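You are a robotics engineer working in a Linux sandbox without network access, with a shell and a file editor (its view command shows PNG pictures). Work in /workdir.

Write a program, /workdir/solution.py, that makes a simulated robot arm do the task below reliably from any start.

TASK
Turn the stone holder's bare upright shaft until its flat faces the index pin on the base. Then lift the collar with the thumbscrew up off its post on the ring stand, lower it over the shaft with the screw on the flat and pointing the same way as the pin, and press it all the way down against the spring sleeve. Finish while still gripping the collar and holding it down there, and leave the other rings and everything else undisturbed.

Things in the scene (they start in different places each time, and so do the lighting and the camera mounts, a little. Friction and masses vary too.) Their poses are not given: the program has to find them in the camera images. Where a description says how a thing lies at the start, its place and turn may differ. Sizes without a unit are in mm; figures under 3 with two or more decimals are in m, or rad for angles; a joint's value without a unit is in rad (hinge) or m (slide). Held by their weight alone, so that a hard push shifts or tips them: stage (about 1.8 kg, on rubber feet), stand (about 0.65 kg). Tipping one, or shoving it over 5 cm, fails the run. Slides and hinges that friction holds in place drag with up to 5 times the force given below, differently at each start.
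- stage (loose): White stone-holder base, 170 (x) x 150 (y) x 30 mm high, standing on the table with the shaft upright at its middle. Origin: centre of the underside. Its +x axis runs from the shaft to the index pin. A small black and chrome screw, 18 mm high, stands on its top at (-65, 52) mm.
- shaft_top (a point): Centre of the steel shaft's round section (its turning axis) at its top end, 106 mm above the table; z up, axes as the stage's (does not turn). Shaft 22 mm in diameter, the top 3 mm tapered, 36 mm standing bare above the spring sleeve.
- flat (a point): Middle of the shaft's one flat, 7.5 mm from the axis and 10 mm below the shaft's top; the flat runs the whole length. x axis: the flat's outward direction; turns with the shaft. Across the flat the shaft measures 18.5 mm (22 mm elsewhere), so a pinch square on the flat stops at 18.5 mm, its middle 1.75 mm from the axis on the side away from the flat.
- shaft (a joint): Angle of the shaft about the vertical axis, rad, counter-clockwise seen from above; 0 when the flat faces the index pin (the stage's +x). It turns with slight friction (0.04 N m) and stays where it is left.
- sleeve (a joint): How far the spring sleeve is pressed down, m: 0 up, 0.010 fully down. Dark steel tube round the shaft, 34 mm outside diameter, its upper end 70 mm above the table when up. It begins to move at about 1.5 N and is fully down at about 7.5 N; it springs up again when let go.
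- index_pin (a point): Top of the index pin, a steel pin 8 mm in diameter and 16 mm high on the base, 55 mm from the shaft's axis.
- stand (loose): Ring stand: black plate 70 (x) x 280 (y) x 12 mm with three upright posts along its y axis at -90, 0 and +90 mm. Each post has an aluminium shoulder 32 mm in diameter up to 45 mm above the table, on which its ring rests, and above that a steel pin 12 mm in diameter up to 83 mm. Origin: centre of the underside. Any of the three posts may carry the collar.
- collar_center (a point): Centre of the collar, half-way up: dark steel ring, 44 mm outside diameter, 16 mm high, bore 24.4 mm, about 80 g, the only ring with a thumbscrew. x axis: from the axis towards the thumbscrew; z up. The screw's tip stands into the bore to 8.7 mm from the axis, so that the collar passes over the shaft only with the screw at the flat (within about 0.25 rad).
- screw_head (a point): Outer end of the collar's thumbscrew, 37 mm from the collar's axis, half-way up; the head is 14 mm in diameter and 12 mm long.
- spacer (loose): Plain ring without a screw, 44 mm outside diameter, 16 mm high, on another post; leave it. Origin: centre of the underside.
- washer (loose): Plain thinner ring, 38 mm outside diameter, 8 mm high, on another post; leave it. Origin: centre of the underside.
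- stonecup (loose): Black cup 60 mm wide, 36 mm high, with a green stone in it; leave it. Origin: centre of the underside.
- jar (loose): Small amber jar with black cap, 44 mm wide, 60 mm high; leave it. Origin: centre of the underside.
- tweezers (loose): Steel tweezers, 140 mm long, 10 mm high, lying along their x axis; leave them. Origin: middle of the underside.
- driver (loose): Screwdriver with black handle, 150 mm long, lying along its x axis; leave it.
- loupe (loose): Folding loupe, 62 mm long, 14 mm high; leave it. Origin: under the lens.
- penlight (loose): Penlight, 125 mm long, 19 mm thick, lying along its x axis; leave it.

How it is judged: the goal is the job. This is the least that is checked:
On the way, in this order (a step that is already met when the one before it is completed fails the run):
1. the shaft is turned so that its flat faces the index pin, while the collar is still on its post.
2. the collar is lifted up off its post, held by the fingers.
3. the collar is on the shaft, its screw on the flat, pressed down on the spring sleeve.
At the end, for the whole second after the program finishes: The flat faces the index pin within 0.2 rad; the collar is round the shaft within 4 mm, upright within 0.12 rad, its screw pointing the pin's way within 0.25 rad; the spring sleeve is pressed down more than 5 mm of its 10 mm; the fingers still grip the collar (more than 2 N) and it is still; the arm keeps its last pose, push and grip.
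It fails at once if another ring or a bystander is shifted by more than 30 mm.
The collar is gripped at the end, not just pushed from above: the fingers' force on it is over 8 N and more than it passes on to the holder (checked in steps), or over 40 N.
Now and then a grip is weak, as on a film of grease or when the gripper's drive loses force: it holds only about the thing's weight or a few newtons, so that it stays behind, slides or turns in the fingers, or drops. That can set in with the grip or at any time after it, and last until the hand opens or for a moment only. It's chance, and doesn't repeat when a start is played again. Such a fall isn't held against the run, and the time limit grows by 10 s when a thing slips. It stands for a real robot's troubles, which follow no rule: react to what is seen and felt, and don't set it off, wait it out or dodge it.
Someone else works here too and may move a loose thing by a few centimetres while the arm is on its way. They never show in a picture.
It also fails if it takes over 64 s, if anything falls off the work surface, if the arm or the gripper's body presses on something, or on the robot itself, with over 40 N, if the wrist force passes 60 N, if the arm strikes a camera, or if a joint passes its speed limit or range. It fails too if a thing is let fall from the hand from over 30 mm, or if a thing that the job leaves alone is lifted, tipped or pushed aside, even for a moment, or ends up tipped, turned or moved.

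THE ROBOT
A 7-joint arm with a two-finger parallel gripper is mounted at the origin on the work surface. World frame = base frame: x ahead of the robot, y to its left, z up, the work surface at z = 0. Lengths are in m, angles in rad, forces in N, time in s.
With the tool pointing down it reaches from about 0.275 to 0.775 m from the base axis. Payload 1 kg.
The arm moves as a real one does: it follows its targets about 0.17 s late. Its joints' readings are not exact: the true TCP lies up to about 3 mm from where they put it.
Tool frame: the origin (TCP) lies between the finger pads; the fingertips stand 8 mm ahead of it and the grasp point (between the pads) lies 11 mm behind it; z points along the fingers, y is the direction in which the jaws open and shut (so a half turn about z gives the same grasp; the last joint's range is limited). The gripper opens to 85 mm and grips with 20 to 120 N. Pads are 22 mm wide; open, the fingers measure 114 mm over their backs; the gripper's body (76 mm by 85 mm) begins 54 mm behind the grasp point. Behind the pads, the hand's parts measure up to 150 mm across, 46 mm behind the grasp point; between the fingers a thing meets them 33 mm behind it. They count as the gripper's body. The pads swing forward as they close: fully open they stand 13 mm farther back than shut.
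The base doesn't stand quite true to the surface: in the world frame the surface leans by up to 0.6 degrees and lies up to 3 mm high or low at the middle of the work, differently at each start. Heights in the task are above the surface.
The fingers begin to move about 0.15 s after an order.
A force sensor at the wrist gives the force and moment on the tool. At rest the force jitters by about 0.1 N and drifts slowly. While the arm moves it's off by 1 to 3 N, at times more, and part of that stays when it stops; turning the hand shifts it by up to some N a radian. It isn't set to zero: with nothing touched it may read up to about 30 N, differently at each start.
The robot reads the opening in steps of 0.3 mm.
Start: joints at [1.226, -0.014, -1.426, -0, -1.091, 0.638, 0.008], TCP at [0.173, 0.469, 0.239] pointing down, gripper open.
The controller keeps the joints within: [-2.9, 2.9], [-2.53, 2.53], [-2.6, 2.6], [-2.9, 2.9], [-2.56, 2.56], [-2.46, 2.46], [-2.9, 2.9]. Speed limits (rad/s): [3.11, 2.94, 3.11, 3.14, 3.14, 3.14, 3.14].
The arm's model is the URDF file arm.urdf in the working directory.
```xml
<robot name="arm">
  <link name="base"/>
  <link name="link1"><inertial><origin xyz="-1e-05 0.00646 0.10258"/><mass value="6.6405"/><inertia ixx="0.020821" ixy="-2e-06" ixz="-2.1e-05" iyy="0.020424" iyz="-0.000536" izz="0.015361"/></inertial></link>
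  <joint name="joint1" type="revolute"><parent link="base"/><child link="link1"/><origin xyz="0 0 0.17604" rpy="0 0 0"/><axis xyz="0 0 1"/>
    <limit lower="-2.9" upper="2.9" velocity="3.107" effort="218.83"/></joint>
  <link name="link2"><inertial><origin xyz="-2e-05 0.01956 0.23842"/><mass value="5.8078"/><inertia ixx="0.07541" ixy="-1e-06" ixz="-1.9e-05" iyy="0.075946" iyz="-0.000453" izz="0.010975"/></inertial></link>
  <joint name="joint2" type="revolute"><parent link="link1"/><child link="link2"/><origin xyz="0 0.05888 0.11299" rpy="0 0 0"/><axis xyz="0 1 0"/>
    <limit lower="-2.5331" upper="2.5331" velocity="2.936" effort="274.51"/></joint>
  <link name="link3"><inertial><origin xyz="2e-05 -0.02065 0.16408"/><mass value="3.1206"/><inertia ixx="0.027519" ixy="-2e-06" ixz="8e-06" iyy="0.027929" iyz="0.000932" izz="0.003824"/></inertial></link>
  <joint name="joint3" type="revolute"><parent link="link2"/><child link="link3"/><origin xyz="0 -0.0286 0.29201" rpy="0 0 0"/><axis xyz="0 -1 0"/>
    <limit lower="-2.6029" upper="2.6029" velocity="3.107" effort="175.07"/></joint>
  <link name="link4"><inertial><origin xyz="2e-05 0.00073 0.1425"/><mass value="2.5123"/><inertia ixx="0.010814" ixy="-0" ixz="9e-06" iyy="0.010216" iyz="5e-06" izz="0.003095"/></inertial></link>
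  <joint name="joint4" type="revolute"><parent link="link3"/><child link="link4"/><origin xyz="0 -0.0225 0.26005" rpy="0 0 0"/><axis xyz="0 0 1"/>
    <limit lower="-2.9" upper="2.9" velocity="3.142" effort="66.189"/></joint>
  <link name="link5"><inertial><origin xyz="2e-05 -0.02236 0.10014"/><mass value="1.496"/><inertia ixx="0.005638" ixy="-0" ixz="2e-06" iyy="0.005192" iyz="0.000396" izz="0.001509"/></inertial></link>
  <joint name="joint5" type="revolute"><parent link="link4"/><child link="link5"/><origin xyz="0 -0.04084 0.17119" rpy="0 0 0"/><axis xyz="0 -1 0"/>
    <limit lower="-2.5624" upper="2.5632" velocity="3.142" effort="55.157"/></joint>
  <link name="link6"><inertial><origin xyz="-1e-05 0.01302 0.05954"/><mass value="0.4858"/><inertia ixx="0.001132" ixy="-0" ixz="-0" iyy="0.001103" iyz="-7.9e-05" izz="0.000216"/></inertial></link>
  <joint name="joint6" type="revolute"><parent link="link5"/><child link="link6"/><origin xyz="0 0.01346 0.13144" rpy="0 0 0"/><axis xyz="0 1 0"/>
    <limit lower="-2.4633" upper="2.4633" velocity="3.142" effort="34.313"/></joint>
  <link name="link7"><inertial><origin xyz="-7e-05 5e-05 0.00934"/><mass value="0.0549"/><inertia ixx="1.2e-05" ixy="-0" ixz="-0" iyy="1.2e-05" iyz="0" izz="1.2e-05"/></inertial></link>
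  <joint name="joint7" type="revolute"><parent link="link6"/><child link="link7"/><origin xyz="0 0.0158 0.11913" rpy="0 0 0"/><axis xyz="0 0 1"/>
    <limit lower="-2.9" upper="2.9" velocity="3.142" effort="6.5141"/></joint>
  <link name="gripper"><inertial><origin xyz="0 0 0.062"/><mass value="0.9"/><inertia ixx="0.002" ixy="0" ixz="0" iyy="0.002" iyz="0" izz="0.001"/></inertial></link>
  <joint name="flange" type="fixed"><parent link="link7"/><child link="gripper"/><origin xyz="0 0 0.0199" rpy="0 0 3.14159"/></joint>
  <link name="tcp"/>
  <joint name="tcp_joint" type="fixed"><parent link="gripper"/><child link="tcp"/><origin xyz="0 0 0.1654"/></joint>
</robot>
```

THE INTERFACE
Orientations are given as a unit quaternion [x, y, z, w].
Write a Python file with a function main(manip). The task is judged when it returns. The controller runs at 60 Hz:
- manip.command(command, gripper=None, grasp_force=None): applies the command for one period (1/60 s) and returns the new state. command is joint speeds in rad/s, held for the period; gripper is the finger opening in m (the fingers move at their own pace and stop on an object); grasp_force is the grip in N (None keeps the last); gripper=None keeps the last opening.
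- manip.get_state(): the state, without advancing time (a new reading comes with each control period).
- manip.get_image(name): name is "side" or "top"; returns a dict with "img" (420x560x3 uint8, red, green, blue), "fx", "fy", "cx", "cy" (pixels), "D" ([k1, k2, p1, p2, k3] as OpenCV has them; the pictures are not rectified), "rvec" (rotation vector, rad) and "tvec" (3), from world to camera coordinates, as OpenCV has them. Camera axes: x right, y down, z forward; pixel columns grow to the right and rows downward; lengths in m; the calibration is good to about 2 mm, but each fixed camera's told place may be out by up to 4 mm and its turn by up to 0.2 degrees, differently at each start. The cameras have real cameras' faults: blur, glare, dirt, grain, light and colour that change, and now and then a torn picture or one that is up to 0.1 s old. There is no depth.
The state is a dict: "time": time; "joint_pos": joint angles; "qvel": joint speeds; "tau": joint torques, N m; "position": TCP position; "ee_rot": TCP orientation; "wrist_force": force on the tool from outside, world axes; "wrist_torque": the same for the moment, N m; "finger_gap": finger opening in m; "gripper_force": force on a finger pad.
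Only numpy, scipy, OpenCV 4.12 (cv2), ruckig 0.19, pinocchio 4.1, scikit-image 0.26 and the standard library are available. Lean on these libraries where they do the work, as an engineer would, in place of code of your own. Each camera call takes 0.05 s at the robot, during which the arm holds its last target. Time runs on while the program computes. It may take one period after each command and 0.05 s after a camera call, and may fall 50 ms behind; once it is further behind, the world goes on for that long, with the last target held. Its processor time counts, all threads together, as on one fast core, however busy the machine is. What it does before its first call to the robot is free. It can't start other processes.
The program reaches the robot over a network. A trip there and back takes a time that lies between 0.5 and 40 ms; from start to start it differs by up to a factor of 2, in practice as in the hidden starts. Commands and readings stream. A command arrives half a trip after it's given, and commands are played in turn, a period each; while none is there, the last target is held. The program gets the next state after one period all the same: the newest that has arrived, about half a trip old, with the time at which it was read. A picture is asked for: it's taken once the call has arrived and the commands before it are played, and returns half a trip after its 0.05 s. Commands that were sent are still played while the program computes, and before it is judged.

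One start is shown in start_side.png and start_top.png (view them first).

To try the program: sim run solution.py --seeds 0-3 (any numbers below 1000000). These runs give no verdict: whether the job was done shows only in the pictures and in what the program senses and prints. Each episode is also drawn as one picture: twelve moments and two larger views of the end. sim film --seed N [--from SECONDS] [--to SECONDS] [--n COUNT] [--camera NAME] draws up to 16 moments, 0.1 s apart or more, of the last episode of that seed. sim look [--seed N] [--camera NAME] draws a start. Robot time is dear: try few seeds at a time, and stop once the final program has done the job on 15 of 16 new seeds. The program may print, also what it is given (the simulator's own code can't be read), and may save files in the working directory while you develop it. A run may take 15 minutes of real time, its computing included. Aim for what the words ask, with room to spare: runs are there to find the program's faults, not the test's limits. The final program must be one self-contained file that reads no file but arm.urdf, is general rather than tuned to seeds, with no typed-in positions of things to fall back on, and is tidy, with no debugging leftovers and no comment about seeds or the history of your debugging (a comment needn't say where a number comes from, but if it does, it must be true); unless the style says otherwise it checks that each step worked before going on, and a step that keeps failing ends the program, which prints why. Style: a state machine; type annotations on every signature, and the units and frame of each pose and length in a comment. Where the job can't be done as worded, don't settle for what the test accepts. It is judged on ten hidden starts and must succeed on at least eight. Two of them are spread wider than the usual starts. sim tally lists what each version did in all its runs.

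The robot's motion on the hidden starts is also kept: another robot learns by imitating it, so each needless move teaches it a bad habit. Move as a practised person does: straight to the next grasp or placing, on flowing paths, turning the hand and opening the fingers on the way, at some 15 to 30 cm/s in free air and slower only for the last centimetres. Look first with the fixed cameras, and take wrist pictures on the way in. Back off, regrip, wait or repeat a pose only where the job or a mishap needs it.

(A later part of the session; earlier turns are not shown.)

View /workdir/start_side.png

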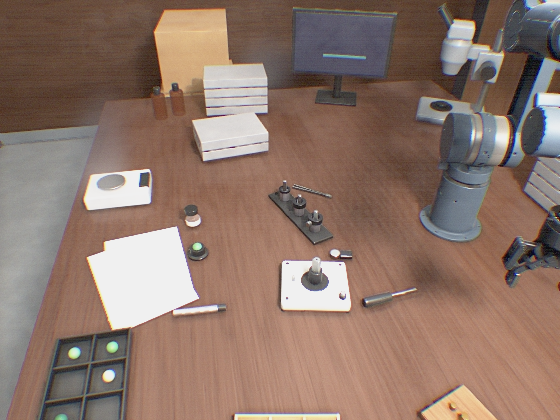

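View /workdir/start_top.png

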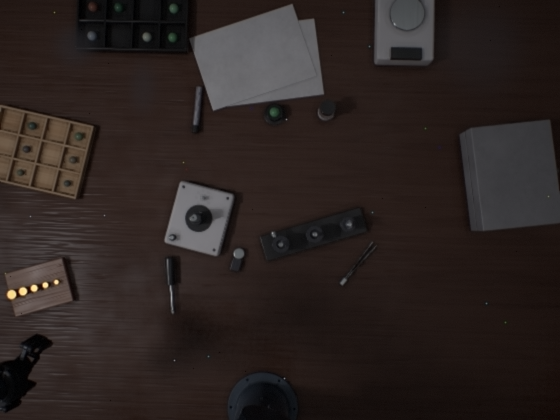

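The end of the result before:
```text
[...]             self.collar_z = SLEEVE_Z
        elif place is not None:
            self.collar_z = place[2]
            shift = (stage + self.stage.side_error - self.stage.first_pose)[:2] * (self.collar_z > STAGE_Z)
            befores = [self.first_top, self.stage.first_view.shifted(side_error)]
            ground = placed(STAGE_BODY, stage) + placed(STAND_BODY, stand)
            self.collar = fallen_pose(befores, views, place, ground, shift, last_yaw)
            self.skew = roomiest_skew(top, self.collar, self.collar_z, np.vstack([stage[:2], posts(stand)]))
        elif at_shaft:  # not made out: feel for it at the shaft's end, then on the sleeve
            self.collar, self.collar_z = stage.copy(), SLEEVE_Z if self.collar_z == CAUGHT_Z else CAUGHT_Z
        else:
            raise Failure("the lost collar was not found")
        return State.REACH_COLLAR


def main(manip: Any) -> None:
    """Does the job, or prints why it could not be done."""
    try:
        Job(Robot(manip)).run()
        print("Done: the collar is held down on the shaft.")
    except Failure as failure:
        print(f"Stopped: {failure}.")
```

```bash
cd /workdir; PYTHONPATH=dev python - <<'E'
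from ed import *
rep("speeds: Sequence[float], force: float) -> Array:","speeds: Sequence[float], halt: Callable[[], bool]) -> Array:")
rep("until it is there, is lost, or is pushed back with `force` N.","until it is there, is lost, or `halt` comes true.")
rep("robot.wrench[2] < force and self.holding:","self.holding and not halt():")
rep("            self.lower(goal, rim + np.array([-0.018, -0.010, 0.002, 0.012]), (0.045, 0.022, 0.022, 0.05), 8.0)","""            self.lower(goal, rim + np.array([-0.018, -0.010, 0.002, 0.012]), (0.045, 0.022, 0.022, 0.05),
                       lambda: robot.wrench[2] > 8.0)""")
rep("(0.105, 0.125), (0.03, 0.08), 5.0)","(0.105, 0.125), (0.03, 0.08),\n                   lambda: robot.wrench[2] > 5.0)")
between("        robot.grip = FIRM_GRIP\n        goal","        robot.rise(max(robot.target[2], robot.position",'''        if robot.grip != FIRM_GRIP:
            robot.grip = FIRM_GRIP
            robot.hold(0.2)

        def weak() -> bool:
            return robot.state["gripper_force"] < 0.75 * FIRM_GRIP

        def halt() -> bool:
            return robot.wrench[2] > SEATED_FORCE or (weak() and robot.position[2] < seat + SLEEVE_TRAVEL - 0.001)

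        goal = np.array([*robot.target[:2], seat - 0.009, self.thread_pose(seat)[3]])
        heights, forces = self.lower(goal, (seat + 0.003, seat + 0.018), (0.011, 0.045), halt).T
''')
rep('''and robot.state["gripper_force"] > 0.75 * FIRM_GRIP:
''','''and not weak():
            print(f"Seated: the spring rose from {early:.1f} to {late:.1f} N, the stop takes {robot.wrench[2]:.0f} N, "
                  f"and the grip is {robot.state['gripper_force']:.0f} N.")
''')
rep('''        robot.release(COLLAR_OPENING)
        robot.rise(CLEAR_Z + 0.005''','''        print(f"The flat faces the pin; the pinch measures {1000 * robot.width:.1f} mm.")
        robot.release(COLLAR_OPENING)
        robot.rise(CLEAR_Z + 0.005''')
rep("        early, late = np.interp(","        # The force 7.5 mm and 2 mm before the stop, N.\n        early, late = np.interp(")
rep("if robot.target[2] < CLEAR_Z - 0.01:","if robot.target[2] < CLEAR_Z - 0.005:")
rep('''        self.collar = np.array([*(self.stand.pose[:2] + turned(self.collar[:2] - was[:2], turn)), self.collar[2] + turn])''','''        place = self.stand.pose[:2] + turned(self.collar[:2] - was[:2], turn)
        self.collar = np.array([*place, self.collar[2] + turn])''')
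rep('''                pose, quality = max((pose, quality), fit_body(side, self.body, rough + [0, 0, turn]), key=lambda f: f[1])''','''                other = fit_body(side, self.body, rough + [0, 0, turn])
                pose, quality = max((pose, quality), other, key=lambda found: found[1])''')
between("            share = cv2.resize(cv2.compare","            shares.append",'''            mask = cv2.compare(labels, label, cv2.CMP_EQ)
            share = cv2.resize(mask, self.shape[::-1], interpolation=cv2.INTER_AREA).astype(np.float32)
''')
rep("def wrap(angle: float) -> float:","def wrap(angle: float | Array) -> float | Array:");rep("def heading(yaw: float) ->","def heading(yaw: float | Array) ->")
rep('STAGE_BODY = (prism','# Shapes in the things\' own frames, m, origin at the middle of the underside.\nSTAGE_BODY = (prism')
between("def shaft_faces","# Shapes in the",'''def shaft_faces() -> list[Face]:
    """The bare shaft without its flat, m, in the stage's frame."""
    body, end = circle(SHAFT_RADIUS), circle(SHAFT_RADIUS - 0.002)
    return [("shaft wall", np.vstack([level(body, SLEEVE_Z), level(body, SHAFT_Z - 0.003)])),
            ("taper", np.vstack([level(body, SHAFT_Z - 0.003), level(end, SHAFT_Z)])),
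            ("shaft", level(end, SHAFT_Z))]


''')
rep("shaft_faces(SHAFT_RADIUS)[:3]","shaft_faces()")
save()
E
wc -l solution.py; awk 'length>120{print FNR": "length}' solution.py; grep -n '^def \|^class ' solution.py | cut -d'(' -f1 | tr '\n' ' '; python - <<'E'
import ast
t=ast.parse(open('solution.py').read())
for n in ast.walk(t):
    if isinstance(n,ast.FunctionDef) and (n.returns is None or any(a.annotation is None and a.arg!='self' for a in n.args.args)): print('unannotated',n.name)
import re;s=open('solution.py').read()
for w in set(re.findall(r'\b[A-Z][A-Z_]{3,}\b|(?<=def )\w+',s)):
    if len(re.findall(r'\b'+w+r'\b',s,re.I))<2: print('unused',w)
E
echo; sim run solution.py --seeds 1000-1005
```

```text
1233 solution.py
36:def wrap 41:def heading 46:def bearing 51:def turned 57:def placed 64:def circle 69:def rectangle 75:def level 80:def prism 86:def ring 91:def shaft_faces 117:class View: 148:class Patch: 206:def fit 230:def extent 235:def fit_body 244:def camera_error 257:def cell_grid 263:def correlate 270:def sample 276:def glints 282:def darkness 288:def search_stage 302:def pin_side 309:def search_stand 327:def posts 332:def search_screw 343:def fit_collar 352:def collar_on_post 357:def on_sleeve 369:def collar_on_sleeve 377:def ring_map 386:def search_fallen 406:def fallen_pose 426:def roomiest_skew 445:def flat_evidence 486:class Failure 490:class Thing: 531:def shaft_width 537:class ShaftBelief: 613:class Robot: 762:class State 792:class Job: 1227:def main unused CMP_EQ
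unused main
unused INTER_AREA
unused LOCAL_WORLD_ALIGNED
unused MORPH_ELLIPSE
unused MORPH_BLACKHAT

seed 1000: ran (20.22 s, 0.81 s of it while the program computed)
  peaks (forces smoothed over 0.04 s; joint_speed as a share of its limit): {'wrist_N': 20.84, 'joint_speed': 0.46}; upsets: ['stage was moved 30 mm at 1.8 s']
  printed:
    The flat faces the pin; the pinch measures 18.5 mm.
    Seated: the spring rose from 4.2 to 7.2 N, the stop takes 21 N, and the grip is 66 N.
    Done: the collar is held down on the shaft.
seed 1001: ran (18.86 s, 0.81 s of it while the program computed)
  peaks (forces smoothed over 0.04 s; joint_speed as a share of its limit): {'wrist_N': 16.22, 'joint_speed': 0.41}; upsets: ['stage was moved 31 mm at 2.7 s']
  printed:
    The flat faces the pin; the pinch measures 19.4 mm.
    Seated: the spring rose from 3.1 to 6.2 N, the stop takes 17 N, and the grip is 63 N.
    Done: the collar is held down on the shaft.
seed 1002: ran (20.76 s, 0.53 s of it while the program computed)
  peaks (forces smoothed over 0.04 s; joint_speed as a share of its limit): {'wrist_N': 24.55, 'joint_speed': 0.36}
  printed:
    The flat faces the pin; the pinch measures 18.8 mm.
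    Seated: the spring rose from 3.2 to 6.5 N, the stop takes 24 N, and the grip is 68 N.
    Done: the collar is held down on the shaft.
seed 1003: ran (18.06 s, 0.82 s of it while the program computed)
  peaks (forces smoothed over 0.04 s; joint_speed as a share of its limit): {'wrist_N': 18.49, 'joint_speed': 0.37}; upsets: ['stage was moved 34 mm at 2.3 s']
  printed:
    The flat faces the pin; the pinch measures 19.1 mm.
    Seated: the spring rose from 3.8 to 7.3 N, the stop takes 20 N, and the grip is 65 N.
    Done: the collar is held down on the shaft.
seed 1004: ran (19.32 s, 0.98 s of it while the program computed)
  peaks (forces smoothed over 0.04 s; joint_speed as a share of its limit): {'wrist_N': 19.5, 'joint_speed': 0.41}; upsets: ['stage was moved 32 mm at 2.2 s']
  printed:
    The flat faces the pin; the pinch measures 19.2 mm.
    Seated: the spring rose from 3.2 to 6.5 N, the stop takes 19 N, and the grip is 64 N.
    Done: the collar is held down on the shaft.
seed 1005: ran (18.98 s, 0.67 s of it while the program computed)
  peaks (forces smoothed over 0.04 s; joint_speed as a share of its limit): {'wrist_N': 15.97, 'joint_speed': 0.41}
  printed:
    The flat faces the pin; the pinch measures 18.6 mm.
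    Seated: the spring rose from 2.9 to 6.6 N, the stop takes 14 N, and the grip is 63 N.
    Done: the collar is held down on the shaft.
seed 1000 drawn, picture: /workdir/pics/film_39_1000.png
seed 1001 drawn, picture: /workdir/pics/film_39_1001.png
seed 1002 drawn, picture: /workdir/pics/film_39_1002.png
seed 1003 drawn, picture: /workdir/pics/film_39_1003.png
seed 1004 drawn, picture: /workdir/pics/film_39_1004.png
seed 1005 drawn, picture: /workdir/pics/film_39_1005.png
6 run
```

```bash
cd /workdir; sim run solution.py --seeds 1006-1010 | grep -v drawn;  sim run solution.py --seeds 1011-1015 | grep -v drawn
cat > dev/ends.py <<'E'
from common import *
ims=[]
for s in range(int(sys.argv[1]),int(sys.argv[2])+1):
    f=sorted(glob.glob(f'pics/film_*_{s}.png'),key=os.path.getmtime)[-1];im=cv2.imread(f)[675:,600:]
    m=(im.min(2)>170).astype(np.uint8);m[:220]=0;m[:,:235]=0;m[:,460:]=0;m[430:]=0
    n,l,st,c=cv2.connectedComponentsWithStats(m);x,y=c[1+st[1:,4].argmax()]
    o=cv2.resize(cv2.getRectSubPix(im,(120,110),(x,y-18)),None,fx=3.6,fy=3.6,interpolation=cv2.INTER_CUBIC);cv2.putText(o,str(s),(5,20),0,.7,(0,255,255),2);ims.append(o)
sheet(ims,4)
E
python dev/ends.py 1000 1015
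```

View /workdir/z.png

```text
seed 1006: ran (19.58 s, 0.79 s of it while the program computed)
  peaks (forces smoothed over 0.04 s; joint_speed as a share of its limit): {'wrist_N': 18.07, 'joint_speed': 0.43}; upsets: ['stage was moved 27 mm at 2.5 s']
  printed:
    The flat faces the pin; the pinch measures 18.6 mm.
    Seated: the spring rose from 3.7 to 7.1 N, the stop takes 15 N, and the grip is 64 N.
    Done: the collar is held down on the shaft.
seed 1007: ran (19.69 s, 0.87 s of it while the program computed)
  peaks (forces smoothed over 0.04 s; joint_speed as a share of its limit): {'wrist_N': 20.63, 'joint_speed': 0.41}; upsets: ['stage was moved 19 mm at 2.2 s']
  printed:
    The flat faces the pin; the pinch measures 18.8 mm.
    The collar is not held firmly down.
    Seated: the spring rose from 3.0 to 6.1 N, the stop takes 19 N, and the grip is 63 N.
    Done: the collar is held down on the shaft.
seed 1008: ran (19.97 s, 1.25 s of it while the program computed)
  peaks (forces smoothed over 0.04 s; joint_speed as a share of its limit): {'wrist_N': 27.52, 'joint_speed': 0.32}; upsets: ['stage was moved 19 mm at 2.3 s']
  printed:
    The flat faces the pin; the pinch measures 19.4 mm.
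    Seated: the spring rose from 4.2 to 7.2 N, the stop takes 17 N, and the grip is 67 N.
    Done: the collar is held down on the shaft.
seed 1009: ran (17.97 s, 0.77 s of it while the program computed)
  peaks (forces smoothed over 0.04 s; joint_speed as a share of its limit): {'wrist_N': 18.38, 'joint_speed': 0.47}; upsets: ['stage was moved 32 mm at 2.5 s']
  printed:
    The flat faces the pin; the pinch measures 18.8 mm.
    Seated: the spring rose from 3.5 to 6.6 N, the stop takes 19 N, and the grip is 65 N.
    Done: the collar is held down on the shaft.
seed 1010: ran (16.65 s, 0.57 s of it while the program computed)
  peaks (forces smoothed over 0.04 s; joint_speed as a share of its limit): {'wrist_N': 18.2, 'joint_speed': 0.4}
  printed:
    The flat faces the pin; the pinch measures 18.8 mm.
    Seated: the spring rose from 2.5 to 5.7 N, the stop takes 18 N, and the grip is 66 N.
    Done: the collar is held down on the shaft.
5 run
seed 1011: ran (16.92 s, 0.73 s of it while the program computed)
  peaks (forces smoothed over 0.04 s; joint_speed as a share of its limit): {'wrist_N': 26.81, 'joint_speed': 0.4}; upsets: ['stage was moved 32 mm at 2.1 s']
  printed:
    The flat faces the pin; the pinch measures 18.6 mm.
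    Seated: the spring rose from 3.2 to 6.8 N, the stop takes 22 N, and the grip is 66 N.
    Done: the collar is held down on the shaft.
seed 1012: ran (19.28 s, 0.65 s of it while the program computed)
  peaks (forces smoothed over 0.04 s; joint_speed as a share of its limit): {'wrist_N': 27.61, 'joint_speed': 0.32}
  printed:
    The flat faces the pin; the pinch measures 18.8 mm.
    Seated: the spring rose from 3.1 to 6.5 N, the stop takes 18 N, and the grip is 67 N.
    Done: the collar is held down on the shaft.
seed 1013: ran (18.12 s, 0.7 s of it while the program computed)
  peaks (forces smoothed over 0.04 s; joint_speed as a share of its limit): {'wrist_N': 23.65, 'joint_speed': 0.46}; upsets: ['stage was moved 30 mm at 2.5 s']
  printed:
    The flat faces the pin; the pinch measures 18.6 mm.
    Seated: the spring rose from 3.2 to 6.4 N, the stop takes 17 N, and the grip is 65 N.
    Done: the collar is held down on the shaft.
seed 1014: ran (17.19 s, 0.68 s of it while the program computed)
  peaks (forces smoothed over 0.04 s; joint_speed as a share of its limit): {'wrist_N': 20.69, 'joint_speed': 0.57}
  printed:
    The flat faces the pin; the pinch measures 19.7 mm.
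    Seated: the spring rose from 4.3 to 7.6 N, the stop takes 20 N, and the grip is 66 N.
    Done: the collar is held down on the shaft.
seed 1015: ran (21.69 s, 0.73 s of it while the program computed)
  peaks (forces smoothed over 0.04 s; joint_speed as a share of its limit): {'wrist_N': 20.01, 'joint_speed': 0.31}; upsets: ['stage was moved 29 mm at 2.5 s']
  printed:
    The flat faces the pin; the pinch measures 18.8 mm.
    Seated: the spring rose from 3.8 to 7.7 N, the stop takes 20 N, and the grip is 66 N.
    Done: the collar is held down on the shaft.
5 run
```

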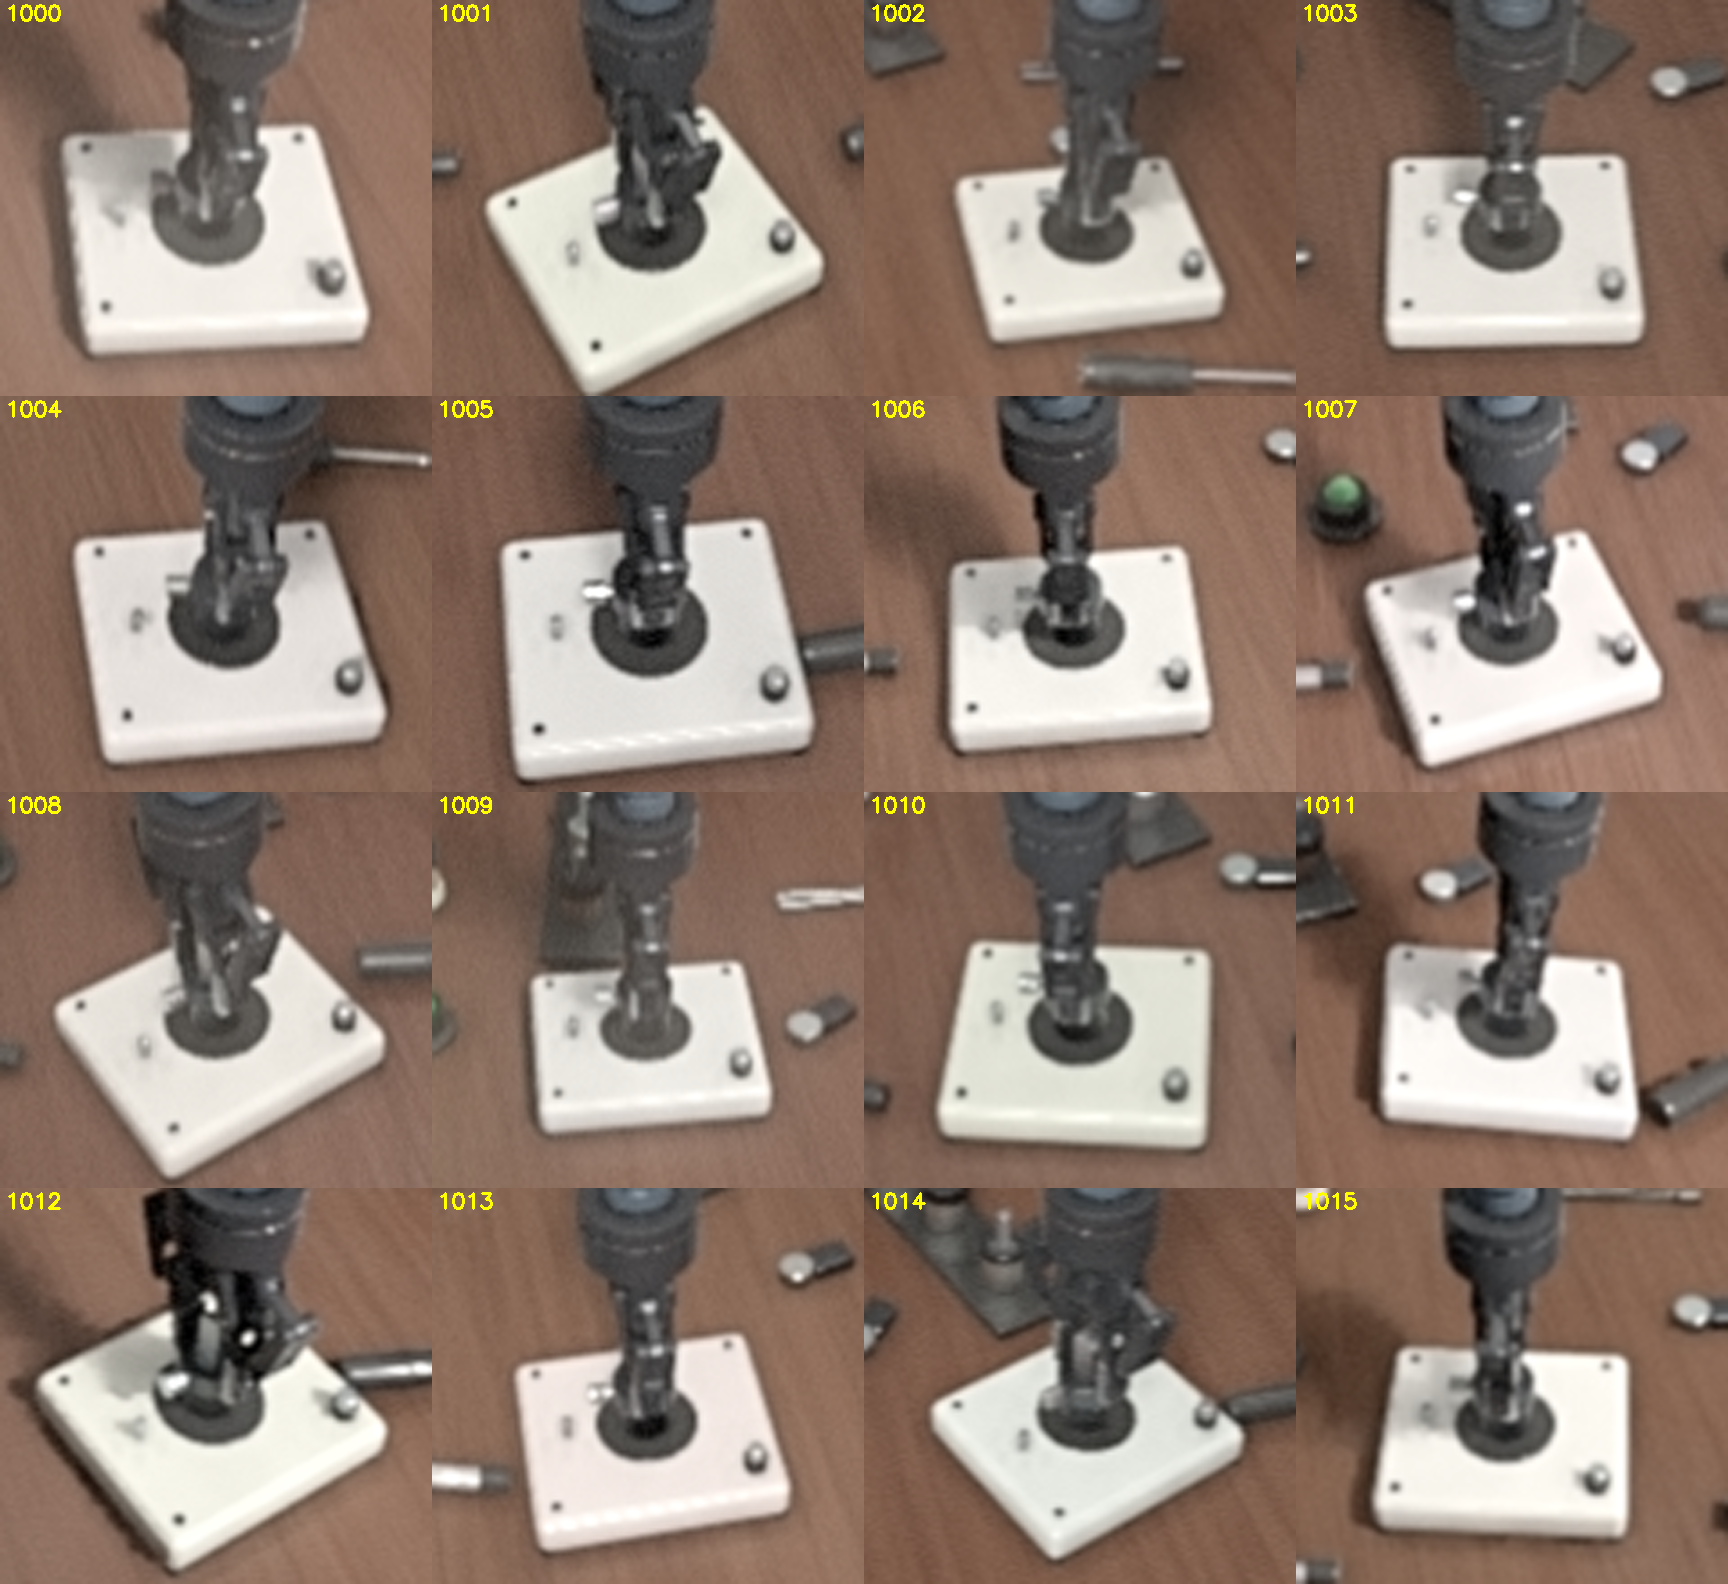

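```bash
cd /workdir; cat > dev/diff.py <<'E'
from common import *
ims=[]
for s in range(1000,1016):
    im=cv2.imread(sorted(glob.glob(f'pics/film_*_{s}.png'),key=os.path.getmtime)[-1],0);a,b=im[:225,:300],im[450:675,900:]
    o=cv2.resize(np.dstack([b,b,a])[75:200,75:245],None,fx=2.8,fy=2.8,interpolation=cv2.INTER_CUBIC);cv2.putText(o,str(s),(5,20),0,.7,(0,255,255),2);ims.append(o)
sheet(ims,4)
E
python dev/diff.py; sim tally | tail -8; grep -n -i 'seed\|debug\|pickle\|open(' solution.py
```

View /workdir/z.png

```text
version 12, dev/logged.py: 1 runs, on seeds 12; peak wrist force 22 N, highest fall 0 mm, largest shift of a thing to be left alone 0 mm
version 13, dev/logged.py: 1 runs, on seeds 15; peak wrist force 18 N, highest fall 60 mm, largest shift of a thing to be left alone 0 mm
version 14, dev/logged.py: 1 runs, on seeds 17; peak wrist force 18 N, highest fall 34 mm, largest shift of a thing to be left alone 0 mm
version 15, dev/logged.py: 1 runs, on seeds 18; peak wrist force 68 N, highest fall 16 mm, largest shift of a thing to be left alone 0 mm
version 16, dev/logged.py: 1 runs, on seeds 14; peak wrist force 24 N, highest fall 0 mm, largest shift of a thing to be left alone 0 mm
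version 17, dev/logged.py: 1 runs, on seeds 17; peak wrist force 19 N, highest fall 40 mm, largest shift of a thing to be left alone 1 mm
version 18, dev/logged.py: 1 runs, on seeds 18; peak wrist force 18 N, highest fall 11 mm, largest shift of a thing to be left alone 0 mm
version 19, solution.py as it stands: 16 runs, on seeds 1000-1015; peak wrist force 28 N, highest fall 1 mm, largest shift of a thing to be left alone 1 mm
```

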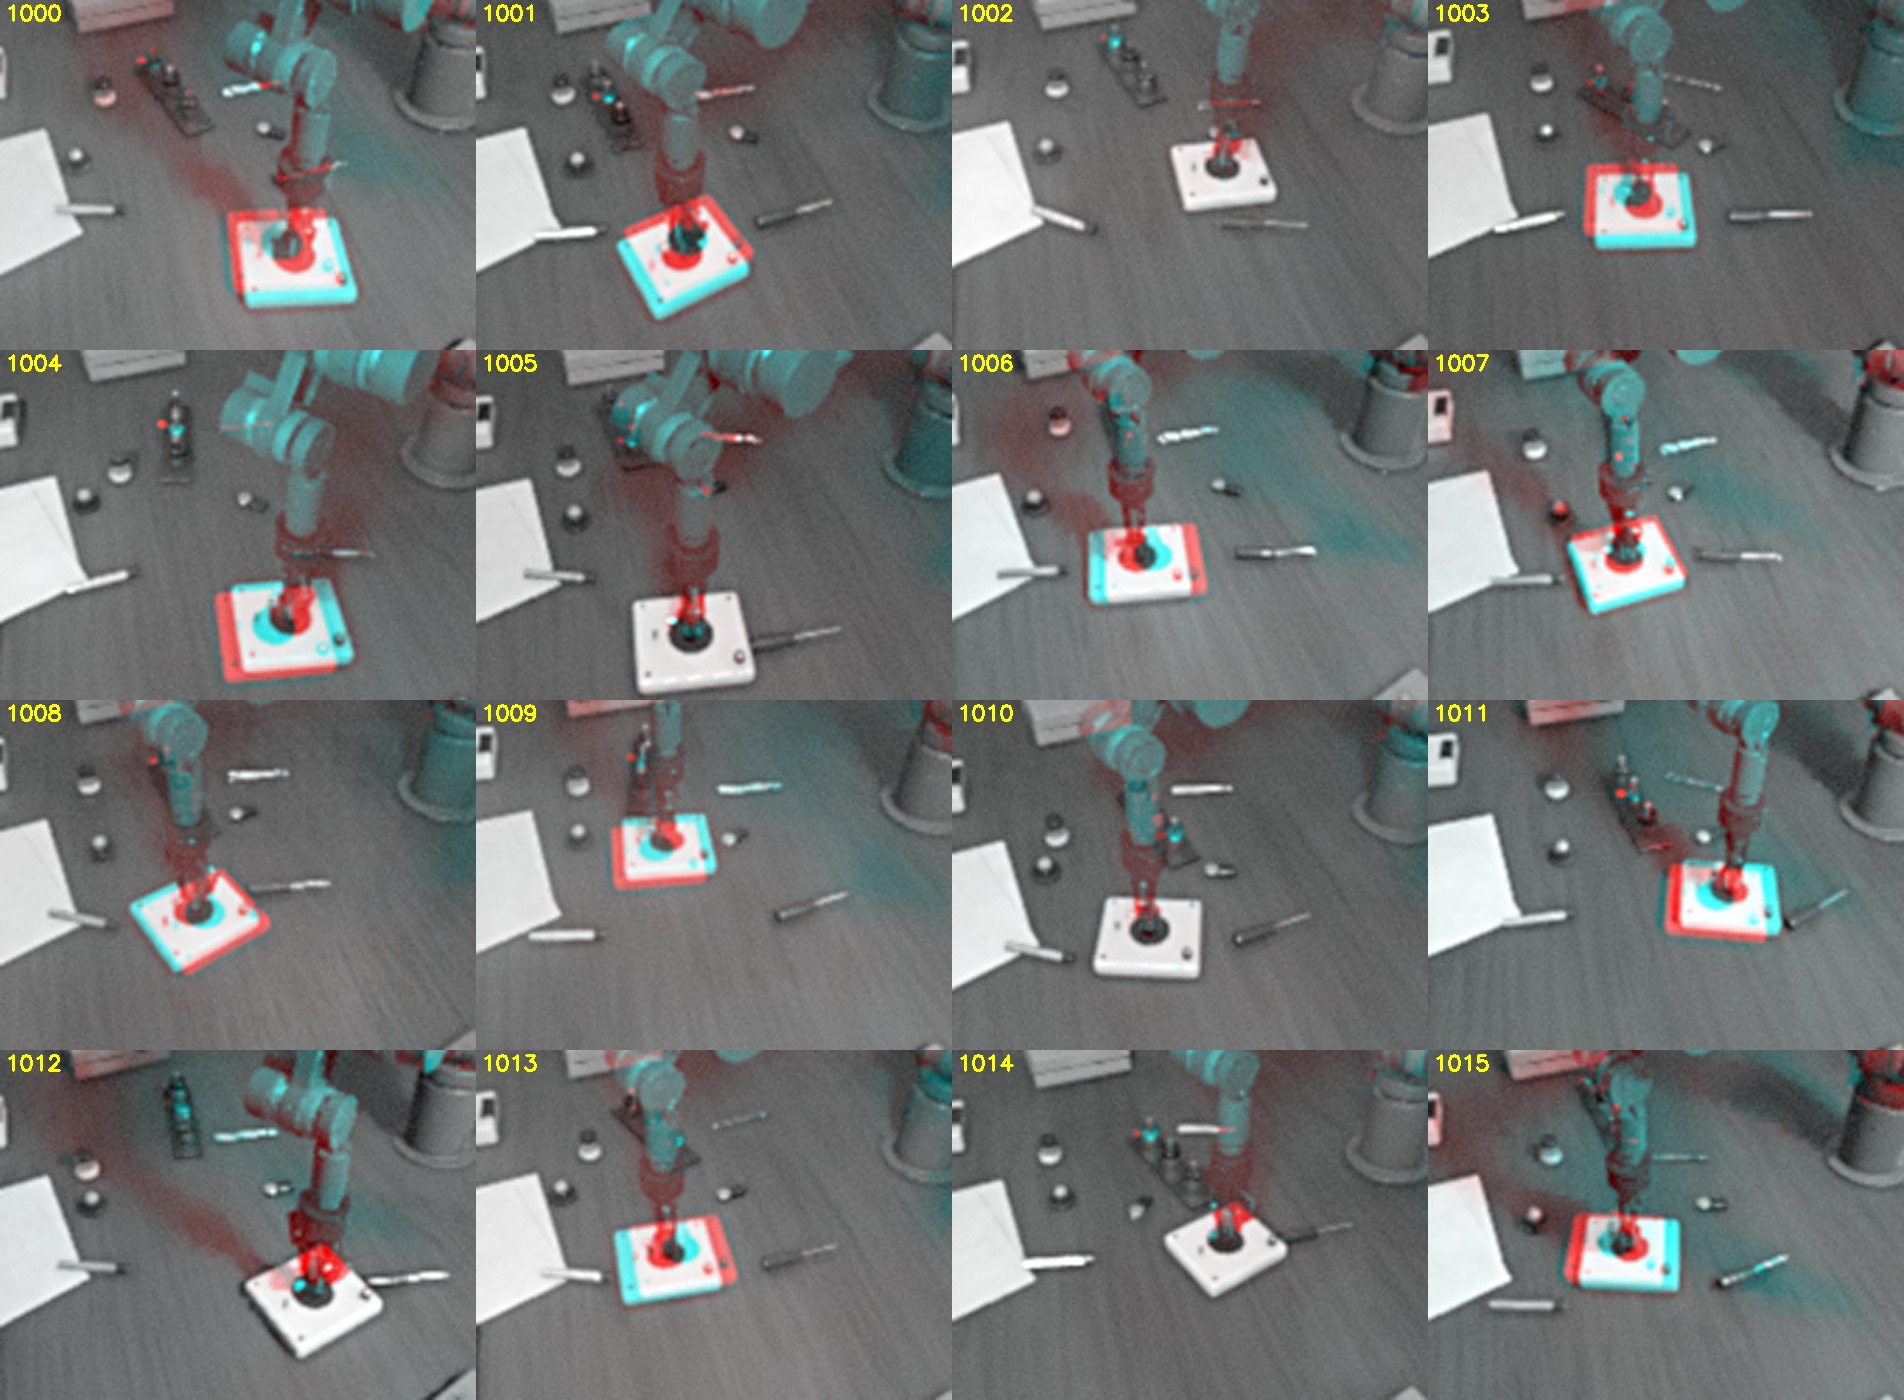

